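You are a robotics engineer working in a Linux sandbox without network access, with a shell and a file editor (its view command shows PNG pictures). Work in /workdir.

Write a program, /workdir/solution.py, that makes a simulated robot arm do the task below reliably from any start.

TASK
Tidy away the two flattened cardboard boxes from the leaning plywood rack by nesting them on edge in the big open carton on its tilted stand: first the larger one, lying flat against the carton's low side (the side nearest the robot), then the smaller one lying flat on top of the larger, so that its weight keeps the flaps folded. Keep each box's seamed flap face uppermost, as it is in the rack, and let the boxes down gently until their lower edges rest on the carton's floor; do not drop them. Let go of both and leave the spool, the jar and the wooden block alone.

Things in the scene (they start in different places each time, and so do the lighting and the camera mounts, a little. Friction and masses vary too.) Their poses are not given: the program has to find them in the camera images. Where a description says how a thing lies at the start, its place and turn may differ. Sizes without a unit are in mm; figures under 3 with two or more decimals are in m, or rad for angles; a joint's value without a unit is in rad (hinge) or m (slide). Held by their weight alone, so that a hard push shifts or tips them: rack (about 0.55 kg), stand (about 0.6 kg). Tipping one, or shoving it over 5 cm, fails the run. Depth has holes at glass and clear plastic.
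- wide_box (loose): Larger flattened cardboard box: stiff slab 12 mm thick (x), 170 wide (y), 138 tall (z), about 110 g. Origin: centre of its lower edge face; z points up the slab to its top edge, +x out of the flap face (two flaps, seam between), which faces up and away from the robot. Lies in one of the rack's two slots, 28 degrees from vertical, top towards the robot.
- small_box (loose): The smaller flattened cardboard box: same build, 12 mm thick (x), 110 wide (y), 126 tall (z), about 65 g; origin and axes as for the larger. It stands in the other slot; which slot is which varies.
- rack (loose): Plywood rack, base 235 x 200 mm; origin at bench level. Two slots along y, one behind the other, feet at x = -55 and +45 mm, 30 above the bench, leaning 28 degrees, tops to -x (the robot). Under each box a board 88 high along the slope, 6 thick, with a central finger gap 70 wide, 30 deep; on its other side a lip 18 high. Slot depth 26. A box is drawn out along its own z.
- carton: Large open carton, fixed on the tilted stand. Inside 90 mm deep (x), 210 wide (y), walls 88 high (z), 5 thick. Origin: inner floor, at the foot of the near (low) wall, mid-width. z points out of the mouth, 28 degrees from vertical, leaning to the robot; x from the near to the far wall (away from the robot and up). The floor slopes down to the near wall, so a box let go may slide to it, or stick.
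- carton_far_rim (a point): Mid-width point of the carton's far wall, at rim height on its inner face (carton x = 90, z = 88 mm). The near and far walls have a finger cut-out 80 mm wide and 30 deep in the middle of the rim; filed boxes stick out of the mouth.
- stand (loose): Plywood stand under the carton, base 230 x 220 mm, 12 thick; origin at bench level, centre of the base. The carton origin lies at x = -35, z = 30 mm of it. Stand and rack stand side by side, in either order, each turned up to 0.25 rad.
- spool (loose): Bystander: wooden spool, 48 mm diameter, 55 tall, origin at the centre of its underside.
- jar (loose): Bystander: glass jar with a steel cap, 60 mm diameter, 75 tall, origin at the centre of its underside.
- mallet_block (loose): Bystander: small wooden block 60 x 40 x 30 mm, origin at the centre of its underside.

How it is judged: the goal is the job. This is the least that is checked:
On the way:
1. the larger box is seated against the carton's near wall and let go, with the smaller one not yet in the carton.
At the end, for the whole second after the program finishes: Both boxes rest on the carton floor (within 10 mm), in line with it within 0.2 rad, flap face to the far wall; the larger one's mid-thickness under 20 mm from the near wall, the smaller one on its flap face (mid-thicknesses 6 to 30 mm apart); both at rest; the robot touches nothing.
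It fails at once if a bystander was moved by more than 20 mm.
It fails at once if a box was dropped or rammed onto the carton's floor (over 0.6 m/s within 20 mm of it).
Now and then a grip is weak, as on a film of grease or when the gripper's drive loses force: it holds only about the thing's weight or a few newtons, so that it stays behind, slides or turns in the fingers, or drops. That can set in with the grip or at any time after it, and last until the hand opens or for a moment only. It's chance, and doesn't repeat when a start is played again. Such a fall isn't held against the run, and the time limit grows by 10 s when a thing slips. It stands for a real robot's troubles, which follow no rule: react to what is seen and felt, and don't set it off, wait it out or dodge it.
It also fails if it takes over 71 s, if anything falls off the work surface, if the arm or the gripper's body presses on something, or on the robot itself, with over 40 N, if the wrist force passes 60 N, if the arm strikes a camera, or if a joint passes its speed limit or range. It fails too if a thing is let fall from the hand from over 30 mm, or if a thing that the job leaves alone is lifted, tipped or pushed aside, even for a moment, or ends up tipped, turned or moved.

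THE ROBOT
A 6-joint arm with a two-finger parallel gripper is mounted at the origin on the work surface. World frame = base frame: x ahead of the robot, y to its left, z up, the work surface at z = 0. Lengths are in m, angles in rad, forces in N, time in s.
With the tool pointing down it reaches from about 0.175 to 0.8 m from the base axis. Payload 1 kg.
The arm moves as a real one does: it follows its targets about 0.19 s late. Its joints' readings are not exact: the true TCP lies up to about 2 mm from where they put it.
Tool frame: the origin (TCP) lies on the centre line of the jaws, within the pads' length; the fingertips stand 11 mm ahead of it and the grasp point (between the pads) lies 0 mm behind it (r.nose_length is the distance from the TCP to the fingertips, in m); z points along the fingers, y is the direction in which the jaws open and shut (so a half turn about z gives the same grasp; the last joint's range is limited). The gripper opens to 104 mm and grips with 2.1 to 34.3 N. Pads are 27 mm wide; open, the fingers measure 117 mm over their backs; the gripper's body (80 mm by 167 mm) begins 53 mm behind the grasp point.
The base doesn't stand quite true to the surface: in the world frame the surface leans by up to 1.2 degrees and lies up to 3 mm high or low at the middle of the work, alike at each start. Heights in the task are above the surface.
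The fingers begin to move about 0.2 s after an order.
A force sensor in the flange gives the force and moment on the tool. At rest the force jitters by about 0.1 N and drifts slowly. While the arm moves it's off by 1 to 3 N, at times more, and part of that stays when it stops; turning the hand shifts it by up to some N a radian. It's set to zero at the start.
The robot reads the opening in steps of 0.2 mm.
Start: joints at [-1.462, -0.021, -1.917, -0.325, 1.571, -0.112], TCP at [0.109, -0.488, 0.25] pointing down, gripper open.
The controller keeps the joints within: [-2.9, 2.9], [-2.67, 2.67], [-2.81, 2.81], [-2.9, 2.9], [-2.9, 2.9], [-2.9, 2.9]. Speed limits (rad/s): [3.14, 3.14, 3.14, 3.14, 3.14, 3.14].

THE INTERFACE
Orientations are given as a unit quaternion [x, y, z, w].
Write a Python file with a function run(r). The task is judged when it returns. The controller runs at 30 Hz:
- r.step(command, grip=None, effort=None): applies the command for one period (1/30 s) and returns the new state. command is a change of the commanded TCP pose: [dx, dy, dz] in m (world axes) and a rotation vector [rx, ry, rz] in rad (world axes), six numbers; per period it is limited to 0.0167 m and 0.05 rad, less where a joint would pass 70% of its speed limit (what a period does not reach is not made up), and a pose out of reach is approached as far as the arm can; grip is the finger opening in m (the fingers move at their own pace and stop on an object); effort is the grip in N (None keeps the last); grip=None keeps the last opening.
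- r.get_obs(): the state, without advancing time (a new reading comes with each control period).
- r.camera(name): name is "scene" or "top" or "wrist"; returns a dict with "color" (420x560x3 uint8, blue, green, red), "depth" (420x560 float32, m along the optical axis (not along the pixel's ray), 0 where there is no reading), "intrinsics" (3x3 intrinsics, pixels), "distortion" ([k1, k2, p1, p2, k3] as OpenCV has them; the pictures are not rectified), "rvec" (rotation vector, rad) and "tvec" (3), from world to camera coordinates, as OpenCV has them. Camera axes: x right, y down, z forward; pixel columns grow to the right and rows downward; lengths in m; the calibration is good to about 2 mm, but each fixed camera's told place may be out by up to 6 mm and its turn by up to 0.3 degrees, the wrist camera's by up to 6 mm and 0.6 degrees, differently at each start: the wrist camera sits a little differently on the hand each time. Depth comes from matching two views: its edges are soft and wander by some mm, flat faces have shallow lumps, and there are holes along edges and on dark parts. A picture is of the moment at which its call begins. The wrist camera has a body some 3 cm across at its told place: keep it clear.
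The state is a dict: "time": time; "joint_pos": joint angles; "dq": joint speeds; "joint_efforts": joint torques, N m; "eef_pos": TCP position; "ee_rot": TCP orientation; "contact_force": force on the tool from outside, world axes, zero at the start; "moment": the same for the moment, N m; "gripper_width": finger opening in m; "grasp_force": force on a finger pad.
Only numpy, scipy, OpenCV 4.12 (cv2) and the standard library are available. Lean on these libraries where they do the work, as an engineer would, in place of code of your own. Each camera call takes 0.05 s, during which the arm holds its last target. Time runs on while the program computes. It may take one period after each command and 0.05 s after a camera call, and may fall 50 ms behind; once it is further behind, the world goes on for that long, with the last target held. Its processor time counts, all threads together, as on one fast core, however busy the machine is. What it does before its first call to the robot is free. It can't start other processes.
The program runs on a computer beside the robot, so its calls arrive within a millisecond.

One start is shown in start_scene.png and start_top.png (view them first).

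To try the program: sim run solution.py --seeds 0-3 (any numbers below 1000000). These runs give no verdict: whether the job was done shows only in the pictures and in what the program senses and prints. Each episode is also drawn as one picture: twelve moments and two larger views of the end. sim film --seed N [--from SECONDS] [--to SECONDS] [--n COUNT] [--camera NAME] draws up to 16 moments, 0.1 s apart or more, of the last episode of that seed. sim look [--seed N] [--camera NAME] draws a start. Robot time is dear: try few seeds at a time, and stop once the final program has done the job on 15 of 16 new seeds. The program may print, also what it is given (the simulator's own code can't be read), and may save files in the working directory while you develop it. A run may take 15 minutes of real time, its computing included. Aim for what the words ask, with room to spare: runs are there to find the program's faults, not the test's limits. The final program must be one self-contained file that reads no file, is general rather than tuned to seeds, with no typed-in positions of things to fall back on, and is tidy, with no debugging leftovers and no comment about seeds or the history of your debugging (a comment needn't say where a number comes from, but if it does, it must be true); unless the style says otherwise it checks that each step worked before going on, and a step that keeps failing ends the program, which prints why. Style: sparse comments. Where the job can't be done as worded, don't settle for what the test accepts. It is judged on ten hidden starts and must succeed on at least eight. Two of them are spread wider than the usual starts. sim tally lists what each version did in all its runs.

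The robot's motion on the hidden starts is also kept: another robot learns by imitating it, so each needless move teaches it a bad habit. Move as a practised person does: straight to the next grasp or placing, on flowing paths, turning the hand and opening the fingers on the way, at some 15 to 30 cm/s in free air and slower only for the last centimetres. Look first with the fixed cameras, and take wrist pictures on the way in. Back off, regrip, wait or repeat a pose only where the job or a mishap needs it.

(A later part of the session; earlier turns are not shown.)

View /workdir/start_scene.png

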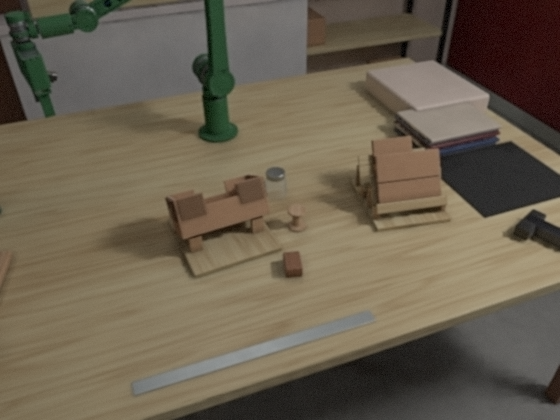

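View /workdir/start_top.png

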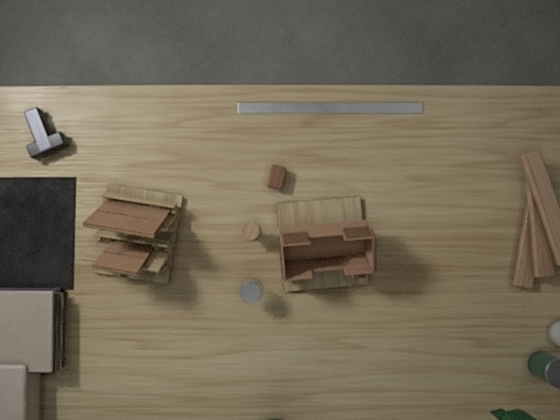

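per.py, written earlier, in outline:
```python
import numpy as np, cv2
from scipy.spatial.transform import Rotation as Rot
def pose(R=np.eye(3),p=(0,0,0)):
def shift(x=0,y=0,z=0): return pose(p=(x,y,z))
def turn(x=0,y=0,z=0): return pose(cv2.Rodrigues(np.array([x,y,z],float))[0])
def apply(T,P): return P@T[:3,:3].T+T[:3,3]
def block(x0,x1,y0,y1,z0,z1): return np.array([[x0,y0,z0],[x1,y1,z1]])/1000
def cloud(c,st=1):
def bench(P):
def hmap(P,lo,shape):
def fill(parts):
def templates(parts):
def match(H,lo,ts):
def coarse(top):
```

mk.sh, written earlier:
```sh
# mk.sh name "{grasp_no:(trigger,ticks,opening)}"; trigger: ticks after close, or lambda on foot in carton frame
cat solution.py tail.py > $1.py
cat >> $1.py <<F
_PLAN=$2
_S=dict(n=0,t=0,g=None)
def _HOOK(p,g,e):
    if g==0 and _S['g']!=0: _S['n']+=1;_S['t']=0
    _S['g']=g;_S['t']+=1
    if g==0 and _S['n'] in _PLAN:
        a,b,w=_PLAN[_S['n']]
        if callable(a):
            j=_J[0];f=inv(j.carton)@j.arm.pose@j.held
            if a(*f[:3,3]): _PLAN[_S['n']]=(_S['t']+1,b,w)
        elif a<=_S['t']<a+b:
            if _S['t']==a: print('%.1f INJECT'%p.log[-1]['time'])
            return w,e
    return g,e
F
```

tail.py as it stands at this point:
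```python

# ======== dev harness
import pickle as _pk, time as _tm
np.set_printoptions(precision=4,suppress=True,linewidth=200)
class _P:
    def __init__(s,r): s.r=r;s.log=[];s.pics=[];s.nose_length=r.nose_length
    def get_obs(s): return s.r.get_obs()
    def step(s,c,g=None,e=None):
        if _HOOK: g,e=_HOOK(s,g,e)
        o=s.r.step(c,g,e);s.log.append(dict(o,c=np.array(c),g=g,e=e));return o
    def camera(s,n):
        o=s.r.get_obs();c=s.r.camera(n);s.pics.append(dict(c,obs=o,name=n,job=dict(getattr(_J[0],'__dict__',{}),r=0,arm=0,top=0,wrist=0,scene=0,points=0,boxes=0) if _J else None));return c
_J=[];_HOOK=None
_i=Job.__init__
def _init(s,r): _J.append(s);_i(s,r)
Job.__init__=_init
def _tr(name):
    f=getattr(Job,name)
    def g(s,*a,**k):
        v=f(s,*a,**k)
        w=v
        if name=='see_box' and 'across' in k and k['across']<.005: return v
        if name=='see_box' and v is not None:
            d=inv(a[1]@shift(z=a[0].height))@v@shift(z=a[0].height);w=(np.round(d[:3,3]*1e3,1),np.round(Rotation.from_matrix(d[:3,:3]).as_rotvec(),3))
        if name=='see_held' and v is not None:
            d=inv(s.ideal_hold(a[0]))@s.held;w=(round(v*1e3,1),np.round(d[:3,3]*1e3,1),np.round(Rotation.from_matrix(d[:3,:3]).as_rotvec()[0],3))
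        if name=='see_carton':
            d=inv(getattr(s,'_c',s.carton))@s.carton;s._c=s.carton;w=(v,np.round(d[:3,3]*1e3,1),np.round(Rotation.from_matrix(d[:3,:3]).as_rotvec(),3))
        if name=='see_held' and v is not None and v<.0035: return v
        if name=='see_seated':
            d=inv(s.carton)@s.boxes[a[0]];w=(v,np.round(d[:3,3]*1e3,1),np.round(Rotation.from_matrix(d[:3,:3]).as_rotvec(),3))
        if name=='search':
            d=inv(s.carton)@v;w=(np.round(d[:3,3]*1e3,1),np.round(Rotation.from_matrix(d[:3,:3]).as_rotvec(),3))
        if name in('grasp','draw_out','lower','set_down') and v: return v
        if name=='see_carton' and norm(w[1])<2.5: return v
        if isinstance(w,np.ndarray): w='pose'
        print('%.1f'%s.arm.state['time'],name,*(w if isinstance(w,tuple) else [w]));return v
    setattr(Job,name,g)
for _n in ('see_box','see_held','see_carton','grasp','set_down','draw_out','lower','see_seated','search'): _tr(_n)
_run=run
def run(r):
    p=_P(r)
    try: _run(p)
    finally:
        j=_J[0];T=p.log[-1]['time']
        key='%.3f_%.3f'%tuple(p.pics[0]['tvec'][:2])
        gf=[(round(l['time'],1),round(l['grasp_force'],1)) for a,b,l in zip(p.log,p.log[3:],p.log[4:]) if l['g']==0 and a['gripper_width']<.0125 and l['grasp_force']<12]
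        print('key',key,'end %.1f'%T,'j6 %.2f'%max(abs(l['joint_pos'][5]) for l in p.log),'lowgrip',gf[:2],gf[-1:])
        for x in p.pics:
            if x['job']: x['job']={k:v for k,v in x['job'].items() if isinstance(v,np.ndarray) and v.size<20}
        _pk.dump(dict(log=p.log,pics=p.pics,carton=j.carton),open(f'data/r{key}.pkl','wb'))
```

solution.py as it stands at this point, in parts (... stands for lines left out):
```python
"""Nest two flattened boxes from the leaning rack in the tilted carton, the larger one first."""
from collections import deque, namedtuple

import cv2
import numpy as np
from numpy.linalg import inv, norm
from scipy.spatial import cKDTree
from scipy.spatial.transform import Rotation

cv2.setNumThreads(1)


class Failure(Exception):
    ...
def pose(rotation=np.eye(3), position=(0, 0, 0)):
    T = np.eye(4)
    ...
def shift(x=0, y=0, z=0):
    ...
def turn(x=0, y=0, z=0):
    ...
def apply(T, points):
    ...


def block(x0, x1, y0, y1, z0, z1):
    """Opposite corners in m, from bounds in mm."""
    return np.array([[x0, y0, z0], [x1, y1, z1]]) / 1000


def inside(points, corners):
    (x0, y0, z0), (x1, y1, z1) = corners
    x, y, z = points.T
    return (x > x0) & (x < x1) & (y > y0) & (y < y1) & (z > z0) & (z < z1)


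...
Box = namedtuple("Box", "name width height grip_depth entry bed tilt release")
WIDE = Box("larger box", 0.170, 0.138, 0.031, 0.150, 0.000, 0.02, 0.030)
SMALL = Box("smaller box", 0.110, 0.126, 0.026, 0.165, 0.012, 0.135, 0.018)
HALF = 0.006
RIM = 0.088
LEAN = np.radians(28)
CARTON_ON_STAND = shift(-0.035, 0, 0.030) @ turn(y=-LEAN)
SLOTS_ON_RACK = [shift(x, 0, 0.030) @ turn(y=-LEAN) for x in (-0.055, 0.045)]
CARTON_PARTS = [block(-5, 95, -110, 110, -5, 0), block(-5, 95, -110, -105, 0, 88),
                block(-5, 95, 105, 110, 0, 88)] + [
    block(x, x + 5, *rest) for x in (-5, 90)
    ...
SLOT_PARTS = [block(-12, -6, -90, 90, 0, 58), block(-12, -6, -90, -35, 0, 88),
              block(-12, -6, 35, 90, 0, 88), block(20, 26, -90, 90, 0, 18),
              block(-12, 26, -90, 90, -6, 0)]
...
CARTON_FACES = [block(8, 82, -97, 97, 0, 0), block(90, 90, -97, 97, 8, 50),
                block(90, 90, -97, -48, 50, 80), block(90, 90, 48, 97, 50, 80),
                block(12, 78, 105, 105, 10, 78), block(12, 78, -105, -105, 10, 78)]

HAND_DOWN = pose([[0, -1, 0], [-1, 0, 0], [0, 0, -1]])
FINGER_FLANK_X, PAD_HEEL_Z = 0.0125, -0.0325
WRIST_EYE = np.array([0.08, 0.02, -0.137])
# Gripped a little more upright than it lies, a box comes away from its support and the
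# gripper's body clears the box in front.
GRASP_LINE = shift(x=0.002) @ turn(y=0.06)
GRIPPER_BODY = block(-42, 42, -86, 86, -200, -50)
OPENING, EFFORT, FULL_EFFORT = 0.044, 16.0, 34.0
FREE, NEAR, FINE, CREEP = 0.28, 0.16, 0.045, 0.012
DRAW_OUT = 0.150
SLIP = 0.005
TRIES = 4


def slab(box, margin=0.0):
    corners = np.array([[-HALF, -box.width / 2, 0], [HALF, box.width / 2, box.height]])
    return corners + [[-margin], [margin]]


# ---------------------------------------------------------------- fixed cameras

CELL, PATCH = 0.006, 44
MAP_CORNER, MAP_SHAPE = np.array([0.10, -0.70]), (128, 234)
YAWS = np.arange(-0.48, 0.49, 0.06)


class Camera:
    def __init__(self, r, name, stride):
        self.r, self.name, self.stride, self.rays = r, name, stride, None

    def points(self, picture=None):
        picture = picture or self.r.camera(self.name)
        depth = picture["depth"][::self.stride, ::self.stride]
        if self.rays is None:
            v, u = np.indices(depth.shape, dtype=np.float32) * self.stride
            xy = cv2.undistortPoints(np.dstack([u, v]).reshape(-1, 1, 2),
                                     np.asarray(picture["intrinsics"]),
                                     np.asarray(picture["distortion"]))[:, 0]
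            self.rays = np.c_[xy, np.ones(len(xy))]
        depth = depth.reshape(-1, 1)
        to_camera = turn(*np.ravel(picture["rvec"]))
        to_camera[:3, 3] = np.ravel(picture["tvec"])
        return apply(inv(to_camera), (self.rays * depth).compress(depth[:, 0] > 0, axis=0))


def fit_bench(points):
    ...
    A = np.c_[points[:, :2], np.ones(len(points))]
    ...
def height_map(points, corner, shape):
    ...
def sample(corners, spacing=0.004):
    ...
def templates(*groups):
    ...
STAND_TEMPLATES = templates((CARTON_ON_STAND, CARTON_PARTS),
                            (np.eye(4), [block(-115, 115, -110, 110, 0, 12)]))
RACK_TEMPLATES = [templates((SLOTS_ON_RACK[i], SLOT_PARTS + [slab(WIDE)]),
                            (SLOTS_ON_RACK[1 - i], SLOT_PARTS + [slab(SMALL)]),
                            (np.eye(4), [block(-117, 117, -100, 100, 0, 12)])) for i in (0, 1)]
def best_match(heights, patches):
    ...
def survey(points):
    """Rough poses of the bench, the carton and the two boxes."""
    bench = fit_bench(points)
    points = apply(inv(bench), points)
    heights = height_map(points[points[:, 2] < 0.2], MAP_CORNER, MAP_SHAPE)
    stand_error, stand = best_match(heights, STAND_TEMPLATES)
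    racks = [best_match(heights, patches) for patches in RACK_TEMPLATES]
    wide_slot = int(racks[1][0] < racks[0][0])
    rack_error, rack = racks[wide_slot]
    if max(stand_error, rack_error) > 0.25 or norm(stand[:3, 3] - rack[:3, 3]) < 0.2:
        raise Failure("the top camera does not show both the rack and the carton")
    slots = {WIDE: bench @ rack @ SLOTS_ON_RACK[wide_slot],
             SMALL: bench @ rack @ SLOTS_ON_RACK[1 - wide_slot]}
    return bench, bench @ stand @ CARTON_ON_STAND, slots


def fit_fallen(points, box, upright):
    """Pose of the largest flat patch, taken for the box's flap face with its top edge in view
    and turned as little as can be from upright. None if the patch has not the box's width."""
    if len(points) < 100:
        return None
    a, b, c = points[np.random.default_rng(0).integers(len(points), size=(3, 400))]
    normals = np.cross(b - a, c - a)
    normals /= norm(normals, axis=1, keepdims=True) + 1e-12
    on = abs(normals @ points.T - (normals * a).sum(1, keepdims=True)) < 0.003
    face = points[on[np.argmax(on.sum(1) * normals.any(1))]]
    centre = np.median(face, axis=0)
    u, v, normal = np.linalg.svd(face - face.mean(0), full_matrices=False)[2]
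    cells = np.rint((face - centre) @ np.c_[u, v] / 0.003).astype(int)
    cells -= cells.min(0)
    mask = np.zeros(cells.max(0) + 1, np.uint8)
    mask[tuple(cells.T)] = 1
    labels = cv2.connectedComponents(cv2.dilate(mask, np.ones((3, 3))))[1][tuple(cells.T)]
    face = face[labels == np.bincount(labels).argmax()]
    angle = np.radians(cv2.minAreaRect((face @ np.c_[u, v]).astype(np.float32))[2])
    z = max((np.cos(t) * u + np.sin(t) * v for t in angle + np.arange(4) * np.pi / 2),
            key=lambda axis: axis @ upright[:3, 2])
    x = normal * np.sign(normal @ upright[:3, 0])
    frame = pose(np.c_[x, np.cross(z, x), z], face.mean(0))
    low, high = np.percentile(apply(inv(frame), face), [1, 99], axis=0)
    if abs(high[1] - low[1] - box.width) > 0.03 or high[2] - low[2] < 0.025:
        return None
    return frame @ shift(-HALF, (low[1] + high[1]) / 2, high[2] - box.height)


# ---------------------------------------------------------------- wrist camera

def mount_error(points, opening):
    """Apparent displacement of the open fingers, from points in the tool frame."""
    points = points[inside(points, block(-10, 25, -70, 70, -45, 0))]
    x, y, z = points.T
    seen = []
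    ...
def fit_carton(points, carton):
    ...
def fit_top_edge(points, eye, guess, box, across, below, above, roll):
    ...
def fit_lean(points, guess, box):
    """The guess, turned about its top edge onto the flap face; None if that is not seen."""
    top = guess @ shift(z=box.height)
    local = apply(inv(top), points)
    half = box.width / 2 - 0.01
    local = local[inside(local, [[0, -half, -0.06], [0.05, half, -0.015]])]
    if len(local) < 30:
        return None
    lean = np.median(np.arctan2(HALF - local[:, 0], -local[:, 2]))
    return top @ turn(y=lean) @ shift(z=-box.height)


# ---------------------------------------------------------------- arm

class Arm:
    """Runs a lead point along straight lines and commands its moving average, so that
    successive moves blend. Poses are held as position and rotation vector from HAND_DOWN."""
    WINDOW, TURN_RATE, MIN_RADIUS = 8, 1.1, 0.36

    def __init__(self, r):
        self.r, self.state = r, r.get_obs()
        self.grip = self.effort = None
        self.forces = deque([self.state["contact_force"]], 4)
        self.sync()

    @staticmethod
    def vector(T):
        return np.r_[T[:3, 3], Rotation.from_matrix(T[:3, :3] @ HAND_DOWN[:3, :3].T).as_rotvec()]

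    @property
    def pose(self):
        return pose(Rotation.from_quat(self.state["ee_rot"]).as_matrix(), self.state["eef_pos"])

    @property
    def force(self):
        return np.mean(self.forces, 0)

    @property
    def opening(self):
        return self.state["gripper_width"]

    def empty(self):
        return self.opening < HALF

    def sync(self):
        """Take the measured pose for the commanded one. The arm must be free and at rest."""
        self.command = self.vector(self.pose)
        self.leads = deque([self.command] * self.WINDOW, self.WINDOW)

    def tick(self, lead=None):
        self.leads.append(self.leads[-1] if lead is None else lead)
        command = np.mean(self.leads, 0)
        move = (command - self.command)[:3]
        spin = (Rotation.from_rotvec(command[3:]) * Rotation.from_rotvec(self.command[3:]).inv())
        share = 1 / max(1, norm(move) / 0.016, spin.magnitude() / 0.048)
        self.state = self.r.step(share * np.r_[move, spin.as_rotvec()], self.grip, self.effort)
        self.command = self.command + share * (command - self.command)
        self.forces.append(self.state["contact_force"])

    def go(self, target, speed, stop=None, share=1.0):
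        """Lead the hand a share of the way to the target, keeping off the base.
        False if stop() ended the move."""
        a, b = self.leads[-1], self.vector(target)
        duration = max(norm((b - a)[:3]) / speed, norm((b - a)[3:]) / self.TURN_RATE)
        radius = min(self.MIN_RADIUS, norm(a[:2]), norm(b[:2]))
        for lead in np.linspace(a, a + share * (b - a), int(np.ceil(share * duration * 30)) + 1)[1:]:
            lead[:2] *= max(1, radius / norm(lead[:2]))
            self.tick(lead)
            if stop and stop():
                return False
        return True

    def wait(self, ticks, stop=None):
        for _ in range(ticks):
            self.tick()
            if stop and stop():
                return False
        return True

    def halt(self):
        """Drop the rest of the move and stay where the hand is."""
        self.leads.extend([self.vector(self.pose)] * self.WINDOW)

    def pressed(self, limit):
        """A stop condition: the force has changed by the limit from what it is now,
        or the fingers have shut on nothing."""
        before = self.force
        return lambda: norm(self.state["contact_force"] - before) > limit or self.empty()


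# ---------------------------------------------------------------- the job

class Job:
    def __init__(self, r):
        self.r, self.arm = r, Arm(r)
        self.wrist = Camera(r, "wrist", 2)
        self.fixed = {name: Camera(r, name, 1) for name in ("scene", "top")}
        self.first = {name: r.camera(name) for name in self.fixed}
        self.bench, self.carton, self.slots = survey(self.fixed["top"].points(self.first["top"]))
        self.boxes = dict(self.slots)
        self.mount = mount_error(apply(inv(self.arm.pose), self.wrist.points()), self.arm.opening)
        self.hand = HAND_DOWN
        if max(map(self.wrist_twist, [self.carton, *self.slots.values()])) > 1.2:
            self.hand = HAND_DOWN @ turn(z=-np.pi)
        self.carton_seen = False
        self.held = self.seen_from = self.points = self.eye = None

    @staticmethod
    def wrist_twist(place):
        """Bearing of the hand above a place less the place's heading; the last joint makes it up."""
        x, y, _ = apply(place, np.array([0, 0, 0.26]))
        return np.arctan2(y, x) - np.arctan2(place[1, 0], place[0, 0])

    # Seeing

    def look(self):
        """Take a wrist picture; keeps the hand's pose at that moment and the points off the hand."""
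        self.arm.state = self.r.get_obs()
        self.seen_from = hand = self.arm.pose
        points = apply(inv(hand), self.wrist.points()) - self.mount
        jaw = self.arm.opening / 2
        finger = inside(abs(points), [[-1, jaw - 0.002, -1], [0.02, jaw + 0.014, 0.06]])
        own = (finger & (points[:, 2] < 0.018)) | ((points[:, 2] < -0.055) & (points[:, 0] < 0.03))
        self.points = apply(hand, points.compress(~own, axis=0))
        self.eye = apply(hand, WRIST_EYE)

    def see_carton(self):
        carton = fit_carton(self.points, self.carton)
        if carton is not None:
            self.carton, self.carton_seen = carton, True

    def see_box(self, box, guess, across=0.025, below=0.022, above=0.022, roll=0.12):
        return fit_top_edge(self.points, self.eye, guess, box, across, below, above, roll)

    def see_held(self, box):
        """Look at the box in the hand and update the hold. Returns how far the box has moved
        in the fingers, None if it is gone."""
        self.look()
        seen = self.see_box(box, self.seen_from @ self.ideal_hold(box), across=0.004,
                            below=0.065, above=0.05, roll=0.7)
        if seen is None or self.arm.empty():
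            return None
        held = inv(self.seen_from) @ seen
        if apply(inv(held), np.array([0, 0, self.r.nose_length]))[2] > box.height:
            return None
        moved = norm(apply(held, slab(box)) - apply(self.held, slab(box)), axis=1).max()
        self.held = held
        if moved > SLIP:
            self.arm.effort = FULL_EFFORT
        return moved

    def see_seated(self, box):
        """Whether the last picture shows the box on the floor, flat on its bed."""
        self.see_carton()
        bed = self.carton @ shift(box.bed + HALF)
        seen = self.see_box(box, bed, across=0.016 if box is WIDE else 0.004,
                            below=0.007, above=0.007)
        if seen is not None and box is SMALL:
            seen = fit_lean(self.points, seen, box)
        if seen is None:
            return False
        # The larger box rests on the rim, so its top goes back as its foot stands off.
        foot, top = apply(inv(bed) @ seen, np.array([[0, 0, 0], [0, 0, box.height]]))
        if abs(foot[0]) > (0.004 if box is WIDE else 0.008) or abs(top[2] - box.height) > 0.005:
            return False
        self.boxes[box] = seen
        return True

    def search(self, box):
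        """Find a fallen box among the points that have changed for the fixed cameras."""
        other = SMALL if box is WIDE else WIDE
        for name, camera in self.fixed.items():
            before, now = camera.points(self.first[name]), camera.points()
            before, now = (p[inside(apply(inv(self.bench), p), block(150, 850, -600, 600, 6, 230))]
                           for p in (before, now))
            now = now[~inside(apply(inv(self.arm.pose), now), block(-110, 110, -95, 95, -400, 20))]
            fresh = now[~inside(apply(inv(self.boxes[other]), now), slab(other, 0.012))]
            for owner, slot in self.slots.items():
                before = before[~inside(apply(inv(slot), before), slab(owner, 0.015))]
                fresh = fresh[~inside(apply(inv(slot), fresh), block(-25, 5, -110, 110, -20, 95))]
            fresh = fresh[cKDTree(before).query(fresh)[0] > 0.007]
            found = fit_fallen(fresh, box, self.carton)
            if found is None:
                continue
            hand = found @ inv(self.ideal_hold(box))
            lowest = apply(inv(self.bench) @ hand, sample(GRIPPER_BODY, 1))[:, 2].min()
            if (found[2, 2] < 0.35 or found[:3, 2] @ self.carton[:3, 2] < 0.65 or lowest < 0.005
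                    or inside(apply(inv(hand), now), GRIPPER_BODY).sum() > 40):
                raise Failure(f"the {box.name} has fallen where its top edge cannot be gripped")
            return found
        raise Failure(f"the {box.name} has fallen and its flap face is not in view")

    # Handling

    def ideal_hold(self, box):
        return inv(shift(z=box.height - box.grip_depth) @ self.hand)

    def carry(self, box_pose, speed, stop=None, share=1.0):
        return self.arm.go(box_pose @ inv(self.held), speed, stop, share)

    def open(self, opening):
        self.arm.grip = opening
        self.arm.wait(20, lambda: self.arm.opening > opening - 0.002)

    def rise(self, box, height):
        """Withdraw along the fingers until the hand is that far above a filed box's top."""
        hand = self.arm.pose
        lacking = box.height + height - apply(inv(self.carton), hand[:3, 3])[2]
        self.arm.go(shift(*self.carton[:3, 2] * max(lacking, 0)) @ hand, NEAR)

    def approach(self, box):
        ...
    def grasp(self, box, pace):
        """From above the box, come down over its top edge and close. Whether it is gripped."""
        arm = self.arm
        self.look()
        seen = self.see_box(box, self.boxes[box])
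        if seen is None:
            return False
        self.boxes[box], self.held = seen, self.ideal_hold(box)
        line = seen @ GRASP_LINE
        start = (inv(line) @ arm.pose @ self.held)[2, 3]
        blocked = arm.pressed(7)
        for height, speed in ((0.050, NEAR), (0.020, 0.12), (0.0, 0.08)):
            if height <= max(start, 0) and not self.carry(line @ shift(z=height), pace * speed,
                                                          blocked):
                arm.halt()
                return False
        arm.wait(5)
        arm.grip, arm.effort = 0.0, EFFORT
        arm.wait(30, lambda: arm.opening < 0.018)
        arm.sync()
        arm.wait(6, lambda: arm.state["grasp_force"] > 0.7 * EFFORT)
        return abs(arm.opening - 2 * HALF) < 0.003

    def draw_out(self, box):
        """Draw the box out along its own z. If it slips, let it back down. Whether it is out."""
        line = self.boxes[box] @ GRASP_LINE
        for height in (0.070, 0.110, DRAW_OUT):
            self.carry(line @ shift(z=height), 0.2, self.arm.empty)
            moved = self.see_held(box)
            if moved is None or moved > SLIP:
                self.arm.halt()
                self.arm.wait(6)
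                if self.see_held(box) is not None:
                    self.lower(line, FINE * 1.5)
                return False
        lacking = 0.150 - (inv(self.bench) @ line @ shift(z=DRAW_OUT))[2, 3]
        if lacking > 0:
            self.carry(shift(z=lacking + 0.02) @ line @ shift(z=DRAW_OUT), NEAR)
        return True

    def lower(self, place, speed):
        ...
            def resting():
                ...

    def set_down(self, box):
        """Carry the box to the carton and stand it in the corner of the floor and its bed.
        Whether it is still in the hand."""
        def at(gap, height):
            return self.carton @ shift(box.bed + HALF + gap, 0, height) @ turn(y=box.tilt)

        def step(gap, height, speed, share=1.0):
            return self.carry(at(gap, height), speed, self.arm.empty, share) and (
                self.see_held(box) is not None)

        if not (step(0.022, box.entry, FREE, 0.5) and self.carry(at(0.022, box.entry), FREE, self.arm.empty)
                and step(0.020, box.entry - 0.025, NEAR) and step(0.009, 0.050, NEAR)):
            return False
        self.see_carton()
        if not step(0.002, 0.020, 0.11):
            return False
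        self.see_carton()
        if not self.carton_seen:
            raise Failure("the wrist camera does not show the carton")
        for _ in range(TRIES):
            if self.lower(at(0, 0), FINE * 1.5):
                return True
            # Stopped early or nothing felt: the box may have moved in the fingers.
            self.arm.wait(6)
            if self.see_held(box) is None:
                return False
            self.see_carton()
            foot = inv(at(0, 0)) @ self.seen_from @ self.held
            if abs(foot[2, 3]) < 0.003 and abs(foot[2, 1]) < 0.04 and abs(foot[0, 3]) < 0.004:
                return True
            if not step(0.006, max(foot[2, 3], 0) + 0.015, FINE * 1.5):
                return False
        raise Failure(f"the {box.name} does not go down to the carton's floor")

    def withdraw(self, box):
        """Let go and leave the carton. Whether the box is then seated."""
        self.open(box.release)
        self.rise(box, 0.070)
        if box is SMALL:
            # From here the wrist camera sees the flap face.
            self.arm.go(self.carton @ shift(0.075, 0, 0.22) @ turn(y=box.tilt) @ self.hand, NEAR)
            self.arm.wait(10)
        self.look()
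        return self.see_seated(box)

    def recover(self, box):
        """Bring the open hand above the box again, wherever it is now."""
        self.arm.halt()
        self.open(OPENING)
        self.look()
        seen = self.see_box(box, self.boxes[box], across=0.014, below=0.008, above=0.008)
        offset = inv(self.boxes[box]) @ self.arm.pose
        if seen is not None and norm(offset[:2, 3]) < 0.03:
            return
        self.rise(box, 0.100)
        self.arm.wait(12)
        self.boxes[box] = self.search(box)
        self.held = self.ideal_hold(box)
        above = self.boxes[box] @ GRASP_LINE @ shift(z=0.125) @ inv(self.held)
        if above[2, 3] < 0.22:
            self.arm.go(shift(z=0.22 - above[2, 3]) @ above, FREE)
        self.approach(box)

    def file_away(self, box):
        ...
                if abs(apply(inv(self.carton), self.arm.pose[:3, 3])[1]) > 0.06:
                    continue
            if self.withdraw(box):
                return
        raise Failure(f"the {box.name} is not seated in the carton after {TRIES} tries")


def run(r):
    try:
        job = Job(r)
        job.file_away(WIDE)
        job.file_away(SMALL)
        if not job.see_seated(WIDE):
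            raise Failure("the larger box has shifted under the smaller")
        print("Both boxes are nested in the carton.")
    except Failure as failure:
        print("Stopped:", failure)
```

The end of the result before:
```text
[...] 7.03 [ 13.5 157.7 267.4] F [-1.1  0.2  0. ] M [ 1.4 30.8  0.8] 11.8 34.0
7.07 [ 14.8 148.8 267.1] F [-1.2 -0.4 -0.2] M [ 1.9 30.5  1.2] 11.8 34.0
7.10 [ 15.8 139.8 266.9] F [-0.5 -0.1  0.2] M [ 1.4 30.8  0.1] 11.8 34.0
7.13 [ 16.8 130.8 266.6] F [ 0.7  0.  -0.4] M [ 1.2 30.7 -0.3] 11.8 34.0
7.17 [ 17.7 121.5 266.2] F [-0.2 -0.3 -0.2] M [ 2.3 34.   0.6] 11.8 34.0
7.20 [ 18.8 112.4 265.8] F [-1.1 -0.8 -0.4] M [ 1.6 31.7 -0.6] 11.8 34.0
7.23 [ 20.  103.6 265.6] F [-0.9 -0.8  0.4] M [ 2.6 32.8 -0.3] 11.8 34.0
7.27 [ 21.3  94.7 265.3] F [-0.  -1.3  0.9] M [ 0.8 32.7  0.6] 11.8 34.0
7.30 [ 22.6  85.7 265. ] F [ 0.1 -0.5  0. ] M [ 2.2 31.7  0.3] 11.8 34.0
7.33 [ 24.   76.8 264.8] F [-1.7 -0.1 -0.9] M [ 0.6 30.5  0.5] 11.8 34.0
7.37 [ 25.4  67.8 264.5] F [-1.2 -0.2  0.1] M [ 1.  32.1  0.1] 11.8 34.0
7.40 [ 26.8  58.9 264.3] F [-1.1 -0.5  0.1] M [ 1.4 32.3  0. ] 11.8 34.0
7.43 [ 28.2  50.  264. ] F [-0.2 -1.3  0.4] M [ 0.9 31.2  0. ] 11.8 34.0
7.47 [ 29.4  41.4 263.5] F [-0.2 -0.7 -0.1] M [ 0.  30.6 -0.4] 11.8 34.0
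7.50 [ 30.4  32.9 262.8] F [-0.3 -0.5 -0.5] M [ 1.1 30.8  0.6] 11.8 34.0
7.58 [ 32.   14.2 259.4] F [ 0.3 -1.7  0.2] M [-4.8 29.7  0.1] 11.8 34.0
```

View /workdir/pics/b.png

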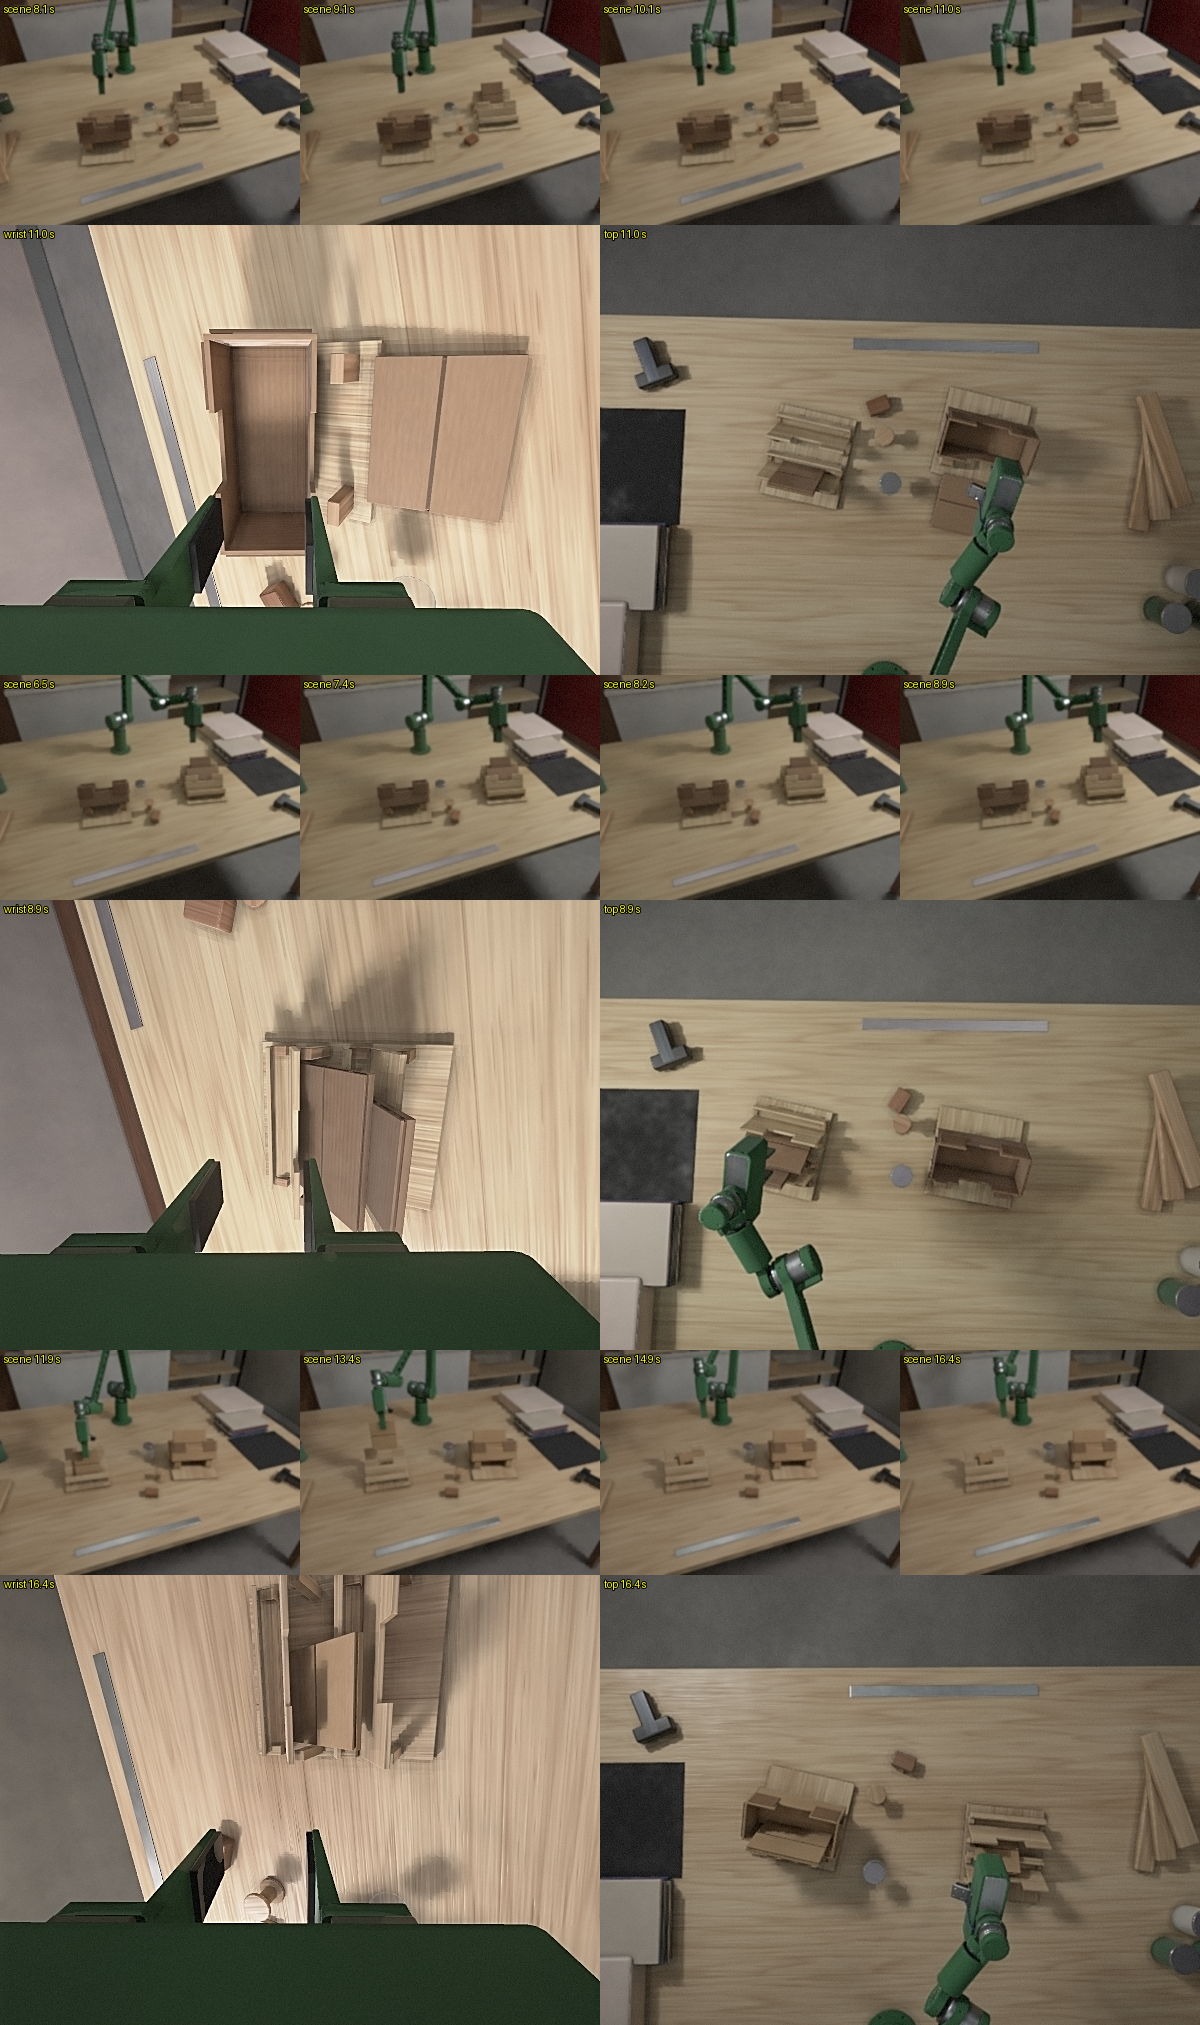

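```bash
cd /workdir; cat > v8.py <<'E'
import pickle,glob
from solution import *
from per import draw
np.set_printoptions(precision=2,suppress=True,linewidth=250)
cam=Camera(None,'wrist',2);ims=[]
for k,box in(('-0.165_-0.279',WIDE),('-0.187_-0.236',WIDE),('-0.177_-0.269',SMALL)):
    d=pickle.load(open(f'data/r{k}.pkl','rb'));C=d['carton']
    bench,_,slots=survey(Camera(None,'top',1).points(d['pics'][1]))
    p=[p for p in d['pics'] if p['name']=='wrist'][-1]
    o=p['obs'];H=pose(Rotation.from_quat(o['ee_rot']).as_matrix(),o['eef_pos'])
    P=apply(inv(H),cam.points(p))-p['job']['mount'];P=apply(H,P[P[:,2]>.025])
    P=P[inside(apply(inv(bench),P),block(150,850,-600,600,8,230))];F=P
    other=SMALL if box is WIDE else WIDE
    for T,parts,m in [(C,CARTON_PARTS,.006),(slots[other],[slab(other)],.012)]+[(s,SLOT_PARTS,.008) for s in slots.values()]:
        L=apply(inv(T),F);F=F[~np.any([inside(L,q+[[-m],[m]]) for q in parts],0)]
    f=fit_fallen(F[::2],box,C);print(len(F),None if f is None else (f[:3,3],f[:3,2],f[:3,1]))
    ims.append(draw(p,[(f,[slab(box)])] if f is not None else [],1))
    if f is not None:
      for depth in(.031,.015):
        out=[]
        for t in np.arange(0,.7,.1):
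            h=f@shift(z=box.height-depth)@turn(y=t)@HAND_DOWN;L=apply(inv(h),P)
            out.append((int(inside(L,GRIPPER_BODY).sum()),int(inside(L,block(-15,15,14,26,-50,13)).sum())))
        print(depth,out)
cv2.imwrite('pics/a.png',np.hstack(ims))
E
python3 v8.py
```

View /workdir/pics/a.png

```text
9765 (array([ 0.53, -0.23,  0.01]), array([-0.97,  0.23, -0.08]), array([0.23, 0.97, 0.01]))
0.031 [(0, 0), (0, 0), (0, 0), (0, 0), (0, 0), (0, 0), (0, 3)]
0.015 [(0, 0), (0, 0), (0, 0), (0, 0), (0, 0), (0, 0), (0, 0)]
10101 None
6132 None
```

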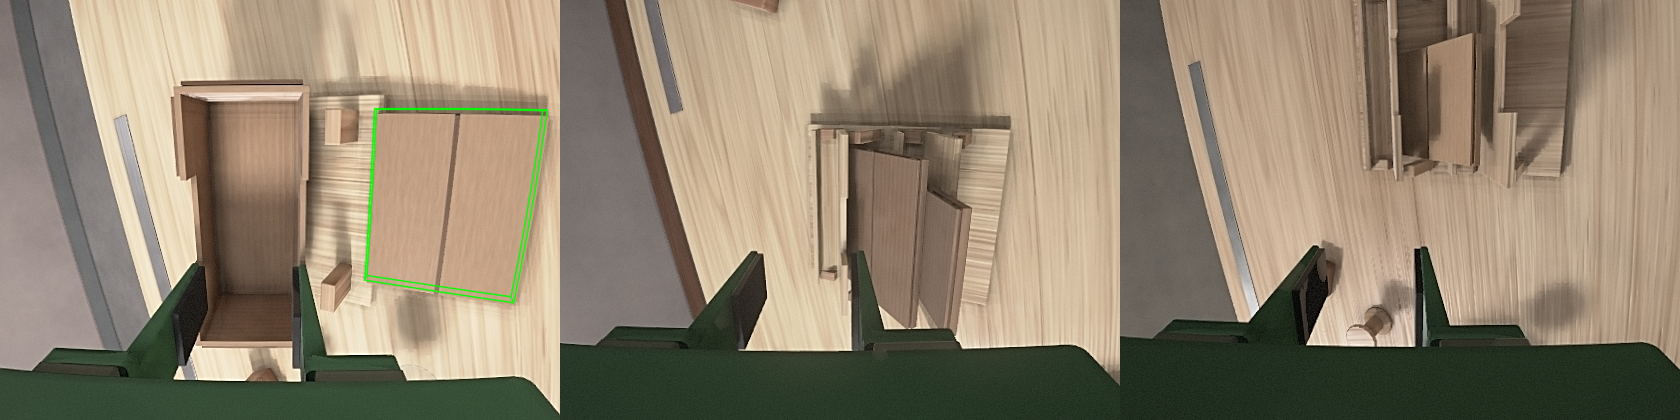

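```bash
cd /workdir; python3 - <<'E'
s=open('solution.py').read()
a=s.index("def fit_fallen");b=s.index("# ---------------------------------------------------------------- wrist camera")
s=s[:a]+s[b:]
new='''def largest_patch(points, eye, rng):
    """Mask of the largest connected flat patch that faces the camera."""
    a, b, c = points[rng.integers(len(points), size=(3, 600))]
    normals = np.cross(b - a, c - a)
    normals /= norm(normals, axis=1, keepdims=True) + 1e-12
    facing = abs((normals * (eye - a)).sum(1)) > 0.1 * norm(eye - a, axis=1)
    on = abs(normals @ points.T - (normals * a).sum(1, keepdims=True)) < 0.002
    patch = on[np.argmax(on.sum(1) * facing)]
    pairs = cKDTree(points[patch]).query_pairs(0.008, output_type="ndarray")
    graph = coo_matrix((np.ones(len(pairs)), tuple(pairs.T)), shape=(patch.sum(),) * 2)
    labels = connected_components(graph, directed=False)[1]
    patch[patch] = labels == np.bincount(labels, minlength=1).argmax()
    return patch


def fit_fallen(points, eye, box, upright):
    """Pose of a flat patch of the box's width, taken for its flap face with the top edge in view
    and turned as little as can be from upright. None if there is no such patch."""
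    points = points[::len(points) // 5000 + 1]
    rng = np.random.default_rng(0)
    for _ in range(5):
        if len(points) < 150:
            break
        patch = largest_patch(points, eye, rng)
        face, points = points[patch], points[~patch]
        if len(face) < 100:
            continue
        u, v, normal = np.linalg.svd(face - face.mean(0), full_matrices=False)[2]
        flat = face @ np.c_[u, v]

        def area(t):
            along = flat @ [[np.cos(t), -np.sin(t)], [np.sin(t), np.cos(t)]]
            return np.ptp(np.percentile(along, [2, 98], axis=0), axis=0).prod()

        angle = min(np.arange(0, np.pi / 2, 0.015), key=area)
        z = max((np.cos(t) * u + np.sin(t) * v for t in angle + np.arange(4) * np.pi / 2),
                key=lambda axis: axis @ upright[:3, 2])
        x = normal * np.sign(normal @ (eye - face[0]))
        frame = pose(np.c_[x, np.cross(z, x), z], face.mean(0))
        low, high = np.percentile(apply(inv(frame), face), [1, 99], axis=0)
        width, height = (high - low)[1:]
        if abs(width - box.width) < 0.02 and 0.04 < height < box.height + 0.01:
            return frame @ shift(-HALF, (low[1] + high[1]) / 2, high[2] - box.height)
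    return None


'''
m="# ---------------------------------------------------------------- arm"
s=s.replace(m,new+m)
s=s.replace("from scipy.spatial import cKDTree","from scipy.sparse import coo_matrix\nfrom scipy.sparse.csgraph import connected_components\nfrom scipy.spatial import cKDTree")
open('solution.py','w').write(s)
E
sed -i 's/fit_fallen(F\[::2\],box,C)/fit_fallen(F,apply(H,WRIST_EYE),box,C)/; s/600,8,230/600,18,230/' v8.py; time python3 v8.py
```

View /workdir/pics/a.png

```text
2191 (array([ 0.61, -0.25,  0.02]), array([-0.97,  0.24, -0.04]), array([0.24, 0.97, 0.01]))
0.031 [(0, 0), (0, 0), (0, 0), (0, 0), (0, 0), (0, 1), (0, 1)]
0.015 [(0, 0), (0, 0), (0, 0), (0, 0), (0, 0), (0, 0), (0, 0)]
4419 (array([0.61, 0.29, 0.02]), array([-0.79,  0.14,  0.6 ]), array([0.19, 0.98, 0.03]))
0.031 [(828, 0), (831, 0), (829, 0), (816, 12), (793, 103), (773, 133), (745, 114)]
0.015 [(642, 0), (649, 0), (652, 0), (646, 0), (632, 0), (617, 102), (593, 139)]
2986 (array([ 0.52, -0.27,  0.01]), array([-0.83,  0.08,  0.56]), array([0.11, 0.99, 0.02]))
0.031 [(192, 128), (184, 121), (179, 83), (168, 21), (160, 48), (140, 71), (122, 104)]
0.015 [(118, 130), (116, 136), (105, 134), (96, 115), (82, 68), (45, 20), (0, 31)]

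real	0m4.148s
user	0m6.314s
sys	0m0.552s
```

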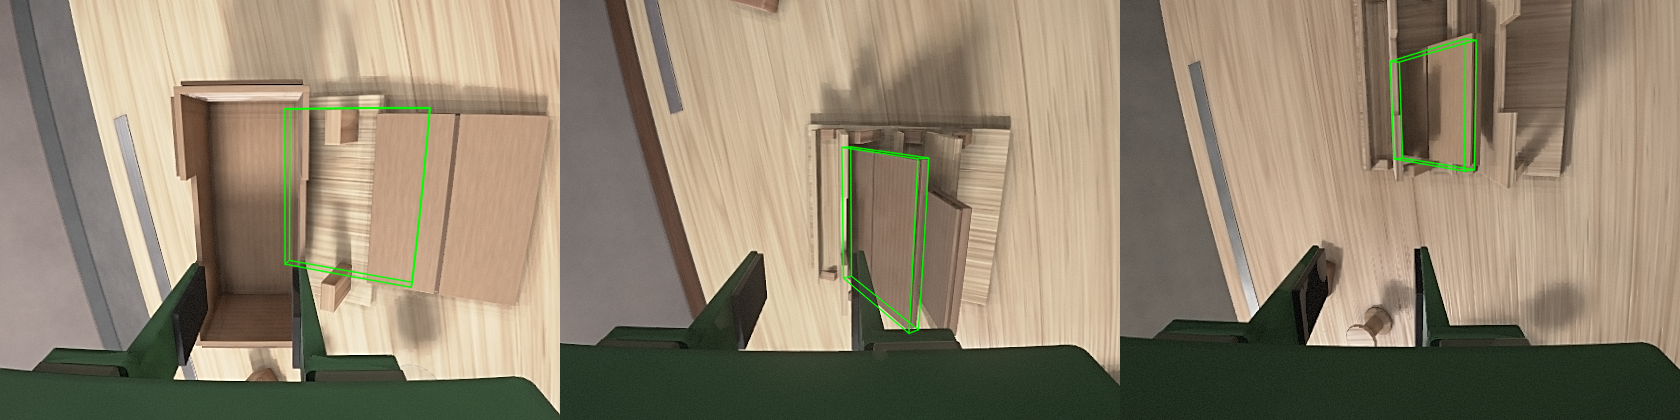

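```bash
cd /workdir; python3 - <<'E'
s=open('solution.py').read()
def rep(a,b):
    global s
    assert s.count(a)==1,a
    s=s.replace(a,b)
def between(a,b,new):
    global s
    i=s.index(a);j=s.index(b,i);s=s[:i]+new+s[j:]
rep('''    def points(self, picture=None):
        picture = picture or self.r.camera(self.name)''','''    def points(self):
        picture = self.r.camera(self.name)''')
rep("fixed cameras\n\nCELL","top camera\n\nCELL")
between('''        self.fixed = {''','''        self.boxes = dict''','''        self.bench, self.carton, self.slots = survey(Camera(r, "top", 1).points())
''')
rep("self.carton_seen = False","self.carton_seen = self.rack_seen = False")
rep("SLIP = 0.005\n","SLIP, SEATED = 0.005, 0.007\n")
rep("GRIPPER_BODY = block(-42, 42, -86, 86, -200, -50)","GRIPPER_BODY = block(-42, 42, -86, 86, -200, -50)\nFINGERS = [block(-15, 15, -32, -20, -50, 13), block(-15, 15, 20, 32, -50, 13)]")
rep('''        self.grip = self.effort = None
''','''        self.grip = self.effort = None
        self.firm = False
''')
rep('''        self.forces.append(self.state["contact_force"])
''','''        self.forces.append(self.state["contact_force"])
        # Squeeze harder as soon as a grip that was firm is felt to slacken.
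        was_firm, self.firm = self.firm, self.state["grasp_force"] > 0.85 * EFFORT
        if was_firm and not self.firm and self.grip == 0:
            self.effort = FULL_EFFORT
''')
rep('''    def wait(self, ticks''','''    def close(self):
        self.grip, self.effort = 0.0, EFFORT

    def open(self, opening):
        self.grip = opening
        self.wait(20, lambda: self.opening > opening - 0.002)

    def wait(self, ticks''')
between("    def open(self, opening):\n        self.arm","    def rise","")
s=s.replace("self.open(","self.arm.open(")
rep('''        arm.grip, arm.effort = 0.0, EFFORT
''','''        arm.close()
''')
rep('''lambda: arm.state["grasp_force"] > 0.7 * EFFORT''','lambda: arm.firm')
rep('''        self.boxes[box], self.held = seen,''','''        if not self.rack_seen:
            correction = seen @ inv(self.slots[box])
            self.slots = {owner: correction @ slot for owner, slot in self.slots.items()}
            self.boxes, self.rack_seen = dict(self.slots), True
        self.boxes[box], self.held = seen,''')
between("    def see_seated","    # Handling",'''    def see_gap(self, box):
        """How far the box's foot stands off its bed in the last picture. None unless the box
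        is on the carton's floor with its top at the bed."""
        self.see_carton()
        bed = self.carton @ shift(box.bed + HALF)
        seen = self.see_box(box, bed, across=0.016 if box is WIDE else 0.004,
                            below=0.010, above=0.005, roll=0.04)
        if seen is not None and box is SMALL:
            seen = fit_lean(self.points, seen, box)
        if seen is None:
            return None
        self.boxes[box] = seen
        gap = abs((inv(bed) @ seen)[0, 3])
        # The larger box rests on the rim, so its top goes back as its foot stands off.
        return gap * RIM / (box.height - RIM) if box is WIDE else gap

    def see_fallen(self, box):
        """Find the box among the points of the last picture that nothing else accounts for."""
        other = SMALL if box is WIDE else WIDE
        near = self.points[inside(apply(inv(self.bench), self.points),
                                  block(150, 850, -600, 600, 8, 230))]
        known = [(self.carton, CARTON_PARTS), (self.boxes[other], [slab(other)])]
        rest = near
        for place, parts in known + [(slot, SLOT_PARTS) for slot in self.slots.values()]:
            local = apply(inv(place), rest)
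            rest = rest[~np.any([inside(local, grown(part, 0.006)) for part in parts], axis=0)]
        found = fit_fallen(rest, self.eye, box, self.carton)
        if found is None:
            raise Failure(f"the {box.name} has fallen out of the wrist camera's view")
        hand = found @ GRASP_LINE @ inv(self.ideal_hold(box))
        local = apply(inv(hand), near)
        in_the_way = sum(inside(local, part).sum() for part in FINGERS + [GRIPPER_BODY])
        lowest = apply(inv(self.bench) @ hand, sample(GRIPPER_BODY, 1))[:, 2].min()
        askew = min(np.diag(inv(self.carton) @ found)[:3]) < 0.75
        if askew or lowest < 0.005 or in_the_way > 40:
            raise Failure(f"the {box.name} has fallen where its top edge cannot be gripped")
        return found

''')
rep('''def slab(box, margin=0.0):
    corners = np.array([[-HALF, -box.width / 2, 0], [HALF, box.width / 2, box.height]])
    return corners + [[-margin], [margin]]
''','''def slab(box):
    return np.array([[-HALF, -box.width / 2, 0], [HALF, box.width / 2, box.height]])
''')
rep('''def inside(points''','''def grown(corners, margin):
    return corners + [[-margin], [margin]]


def inside(points''')
rep("(0.070, 0.110, DRAW_OUT)","(0.075, DRAW_OUT)")
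between("        if not (step(0.022, box.entry, FREE, 0.5)","        self.see_carton()\n        if not step(0.002",'''        if not self.carry(at(0.022, box.entry), FREE, self.arm.empty, share=0.6):
            return False
        if self.arm.effort == FULL_EFFORT and self.see_held(box) is None:
            return False
        if not (self.carry(at(0.022, box.entry), FREE, self.arm.empty)
                and step(0.020, box.entry - 0.025, NEAR) and step(0.009, 0.050, NEAR)):
            return False
''')
between("        def step(gap","        if not self.carry(at(0.022",'''        def step(gap, height, speed):
            return (self.carry(at(gap, height), speed, self.arm.empty)
                    and self.see_held(box) is not None)

''')
between("    def withdraw","def run(r)",'''    def press_flat(self):
        """Pinch both boxes together, which swings the smaller one's foot in against the larger."""
        arm, seat = self.arm, self.carton @ shift(2 * HALF)
        self.held, arm.grip = self.ideal_hold(WIDE), 0.060
        self.carry(seat @ shift(z=0.075), NEAR)
        if not self.carry(seat, FINE * 1.5, arm.pressed(7)):
            arm.halt()
            return
        arm.wait(5)
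        arm.close()
        arm.wait(12)
        self.carry(seat @ shift(z=0.012), FINE)
        arm.wait(6)
        self.lower(seat, FINE)
        arm.open(0.036)

    def look_down_on(self, place):
        """Look from where the flap face of a box standing there shows."""
        self.arm.go(place @ shift(0.075, 0, 0.22) @ turn(y=SMALL.tilt) @ self.hand, NEAR)
        self.arm.wait(10)
        self.look()

    def leave(self, box):
        """Draw the open hand away from the box. Returns the gap at its foot, as see_gap does."""
        self.rise(box, 0.070)
        if box is SMALL:
            self.look_down_on(self.carton)
        else:
            self.look()
        return self.see_gap(box)

    def recover(self, box):
        """Bring the open hand above the box again, wherever it is now."""
        arm = self.arm
        arm.halt()
        arm.open(OPENING)
        if norm((inv(self.slots[box]) @ arm.pose)[:2, 3]) < 0.03:
            self.look()
            if self.see_box(box, self.slots[box], 0.014, 0.008, 0.008) is not None:
                self.boxes[box] = self.slots[box]
                return
        station = min((self.carton, self.slots[box]),
                      key=lambda place: norm((place - arm.pose)[:3, 3]))
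        height = (inv(station) @ arm.pose)[2, 3]
        arm.go(arm.pose @ shift(z=-max(0.21 - height, 0)), NEAR)
        self.look_down_on(station @ shift(0.02, 0, 0.04))
        self.boxes[box] = self.see_fallen(box)
        self.approach(box)

    def file_away(self, box):
        self.approach(box)
        for attempt in range(TRIES):
            if attempt:
                print(f"Looking for the {box.name} again.")
                self.recover(box)
            if not (self.grasp(box, 0.6 if attempt else 1.0) and self.draw_out(box)):
                continue
            if not self.set_down(box):
                self.arm.halt()
                if abs((inv(self.carton) @ self.arm.pose)[1, 3]) > 0.06:
                    continue
            self.arm.open(box.release)
            gap = self.leave(box)
            if box is SMALL and gap is not None and gap > SEATED:
                self.press_flat()
                gap = self.leave(box)
            if gap is not None and gap < SEATED:
                return
        raise Failure(f"the {box.name} is not seated in the carton after {TRIES} tries")


''')
rep('''        if not job.see_seated(WIDE):
''','''        gap = job.see_gap(WIDE)
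        if gap is None or gap > SEATED:
''')
rep('''        lacking = box.height + height - apply(inv(self.carton), hand[:3, 3])[2]''','''        lacking = box.height + height - (inv(self.carton) @ hand)[2, 3]''')
rep('''"""Withdraw along the fingers until the hand is that far above a filed box's top."""''','''"""Move out of the carton's mouth until the hand is that far above a filed box's top."""''')
open('solution.py','w').write(s)
t=open('tail.py').read()
t=t.replace("'see_seated','search'","'see_gap','see_fallen'").replace("name=='see_seated'","name=='see_gap'").replace("name=='search'","name=='see_fallen'").replace("w=(v,np.round(d[:3,3]*1e3,1),np.round(Rotation.from_matrix(d[:3,:3]).as_rotvec(),3))\n        if name=='see_f","w=(v if v is None else round(v*1e3,1),np.round(d[:3,3]*1e3,1),np.round(Rotation.from_matrix(d[:3,:3]).as_rotvec(),3))\n        if name=='see_f")
t=t.replace("if name=='see_box' and 'across' in k and k['across']<.005: return v","if name=='see_box' and 'across' in k: return v").replace("l['grasp_force']<12","l['grasp_force']<14.5")
open('tail.py','w').write(t)
E
sh mk.sh fa "{}"; cat >> fa.py <<'E'
_sd=Job.set_down;_n={}
def _bad(s,box):
    _n[box]=_n.get(box,0)+1
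    if _n[box]>1: return _sd(s,box)
    b=box._replace(bed=box.bed+.022,tilt=0.0 if box is SMALL else -.1)
    return _sd(s,b)
Job.set_down=_bad
E
sh mk.sh fb "{1:(12,25,.0135)}"; sed -i 's/self.slots.values()\])) > 1.2/self.slots.values()])) > -9/' fb.py
sim run fa.py --seeds 6; sim run fb.py --seeds 12
```

```text
seed 6: ran (37.33 s, 0.05 s of it while the program computed)
  peaks (forces smoothed over 0.04 s; joint_speed as a share of its limit): {'wrist_N': 6.0, 'joint_speed': 0.57}
  printed:
    3.5 see_box [5.  7.8 2.3] [ 0.004  0.    -0.011]
    5.1 see_held 18.6 [ -0.    0.8 -18. ] 0.006
    5.4 see_held 14.0 [  0.   -0.3 -31.7] 0.003
    5.9 lower False
    5.9 draw_out False
    Looking for the larger box again.
    6.3 see_box [-1.  -1.5  0.2] [ 0.001  0.    -0.001]
    6.3 see_box [-1.  -1.   0.1] [-0.    -0.    -0.002]
    11.1 see_carton None [-0.8  4.8  0.3] [ 0.022 -0.006  0.027]
    13.0 see_gap 20.5 [-5.7  0.6 -3. ] [-0.001  0.     0.021]
    Looking for the larger box again.
    14.7 see_fallen [29.1 -5.7  2.2] [-0.038 -0.249 -0.007]
    15.4 see_box [ 1.3  1.2 -1. ] [ 0.032  0.    -0.014]
    21.4 see_gap 2.6 [ 4.5  1.1 -0.6] [-0.001  0.     0.002]
    23.4 see_box [  0.3 -13.1   0.2] [ 0.003 -0.     0.001]
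    30.9 see_gap 18.1 [36.1  0.8  0.1] [-0.    -0.144  0.   ]
    36.0 see_gap 2.5 [20.5 -0.1 -0.6] [-0.   -0.02  0.  ]
    36.0 see_gap 1.1 [ 6.6  1.2 -0.7] [ 0.003  0.    -0.001]
    Both boxes are nested in the carton.
    key -0.039_0.605 end 36.0 j6 2.07 lowgrip [(5.0, 12.0), (5.0, 5.1)] [(5.9, 3.7)]
seed 6 drawn, picture: /workdir/pics/film_35_6.png
1 run
seed 12: ran (29.59 s, 0.12 s of it while the program computed)
  peaks (forces smoothed over 0.04 s; joint_speed as a share of its limit): {'wrist_N': 5.56, 'joint_speed': 0.34}
  printed:
    3.1 see_box [ -1.5 -11.5   3.6] [-0.024 -0.001 -0.045]
    4.4 INJECT
    4.8 see_held 20.1 [  0.    2.3 -19.1] -0.008
    5.0 see_held 12.3 [ -0.    2.6 -31.3] -0.01
    6.1 draw_out False
    Looking for the larger box again.
    6.5 see_box [ 0.2  0.4 -0. ] [-0.001  0.     0.004]
    6.6 see_box [ 0.2  1.2 -0. ] [-0.002  0.     0.003]
    8.7 see_held 6.4 [-0.  -1.7 -6.5] -0.013
    10.9 draw_out False
    Looking for the larger box again.
    11.3 see_box [-0.4  1.2 -0.2] [-0.001  0.     0.001]
    11.3 see_box [-0.5  1.2 -0.2] [-0.001  0.     0.002]
    17.9 see_gap 0.6 [ 6.4 -0.1 -0.6] [ 0.    -0.     0.003]
    20.4 see_box [ 0.2  9.6 -0.8] [ 0.002  0.    -0.001]
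    28.2 see_gap 0.6 [17.4 -0.2 -0.5] [-0.005  0.005 -0.   ]
    28.2 see_gap 0.8 [ 6.5 -1.3 -0.6] [-0.002 -0.    -0.008]
    Both boxes are nested in the carton.
    key -0.029_0.602 end 28.2 j6 2.14 lowgrip [(8.4, 10.5), (8.4, 8.9)] [(26.7, 12.0)]
seed 12 drawn, picture: /workdir/pics/film_36_12.png
1 run
```

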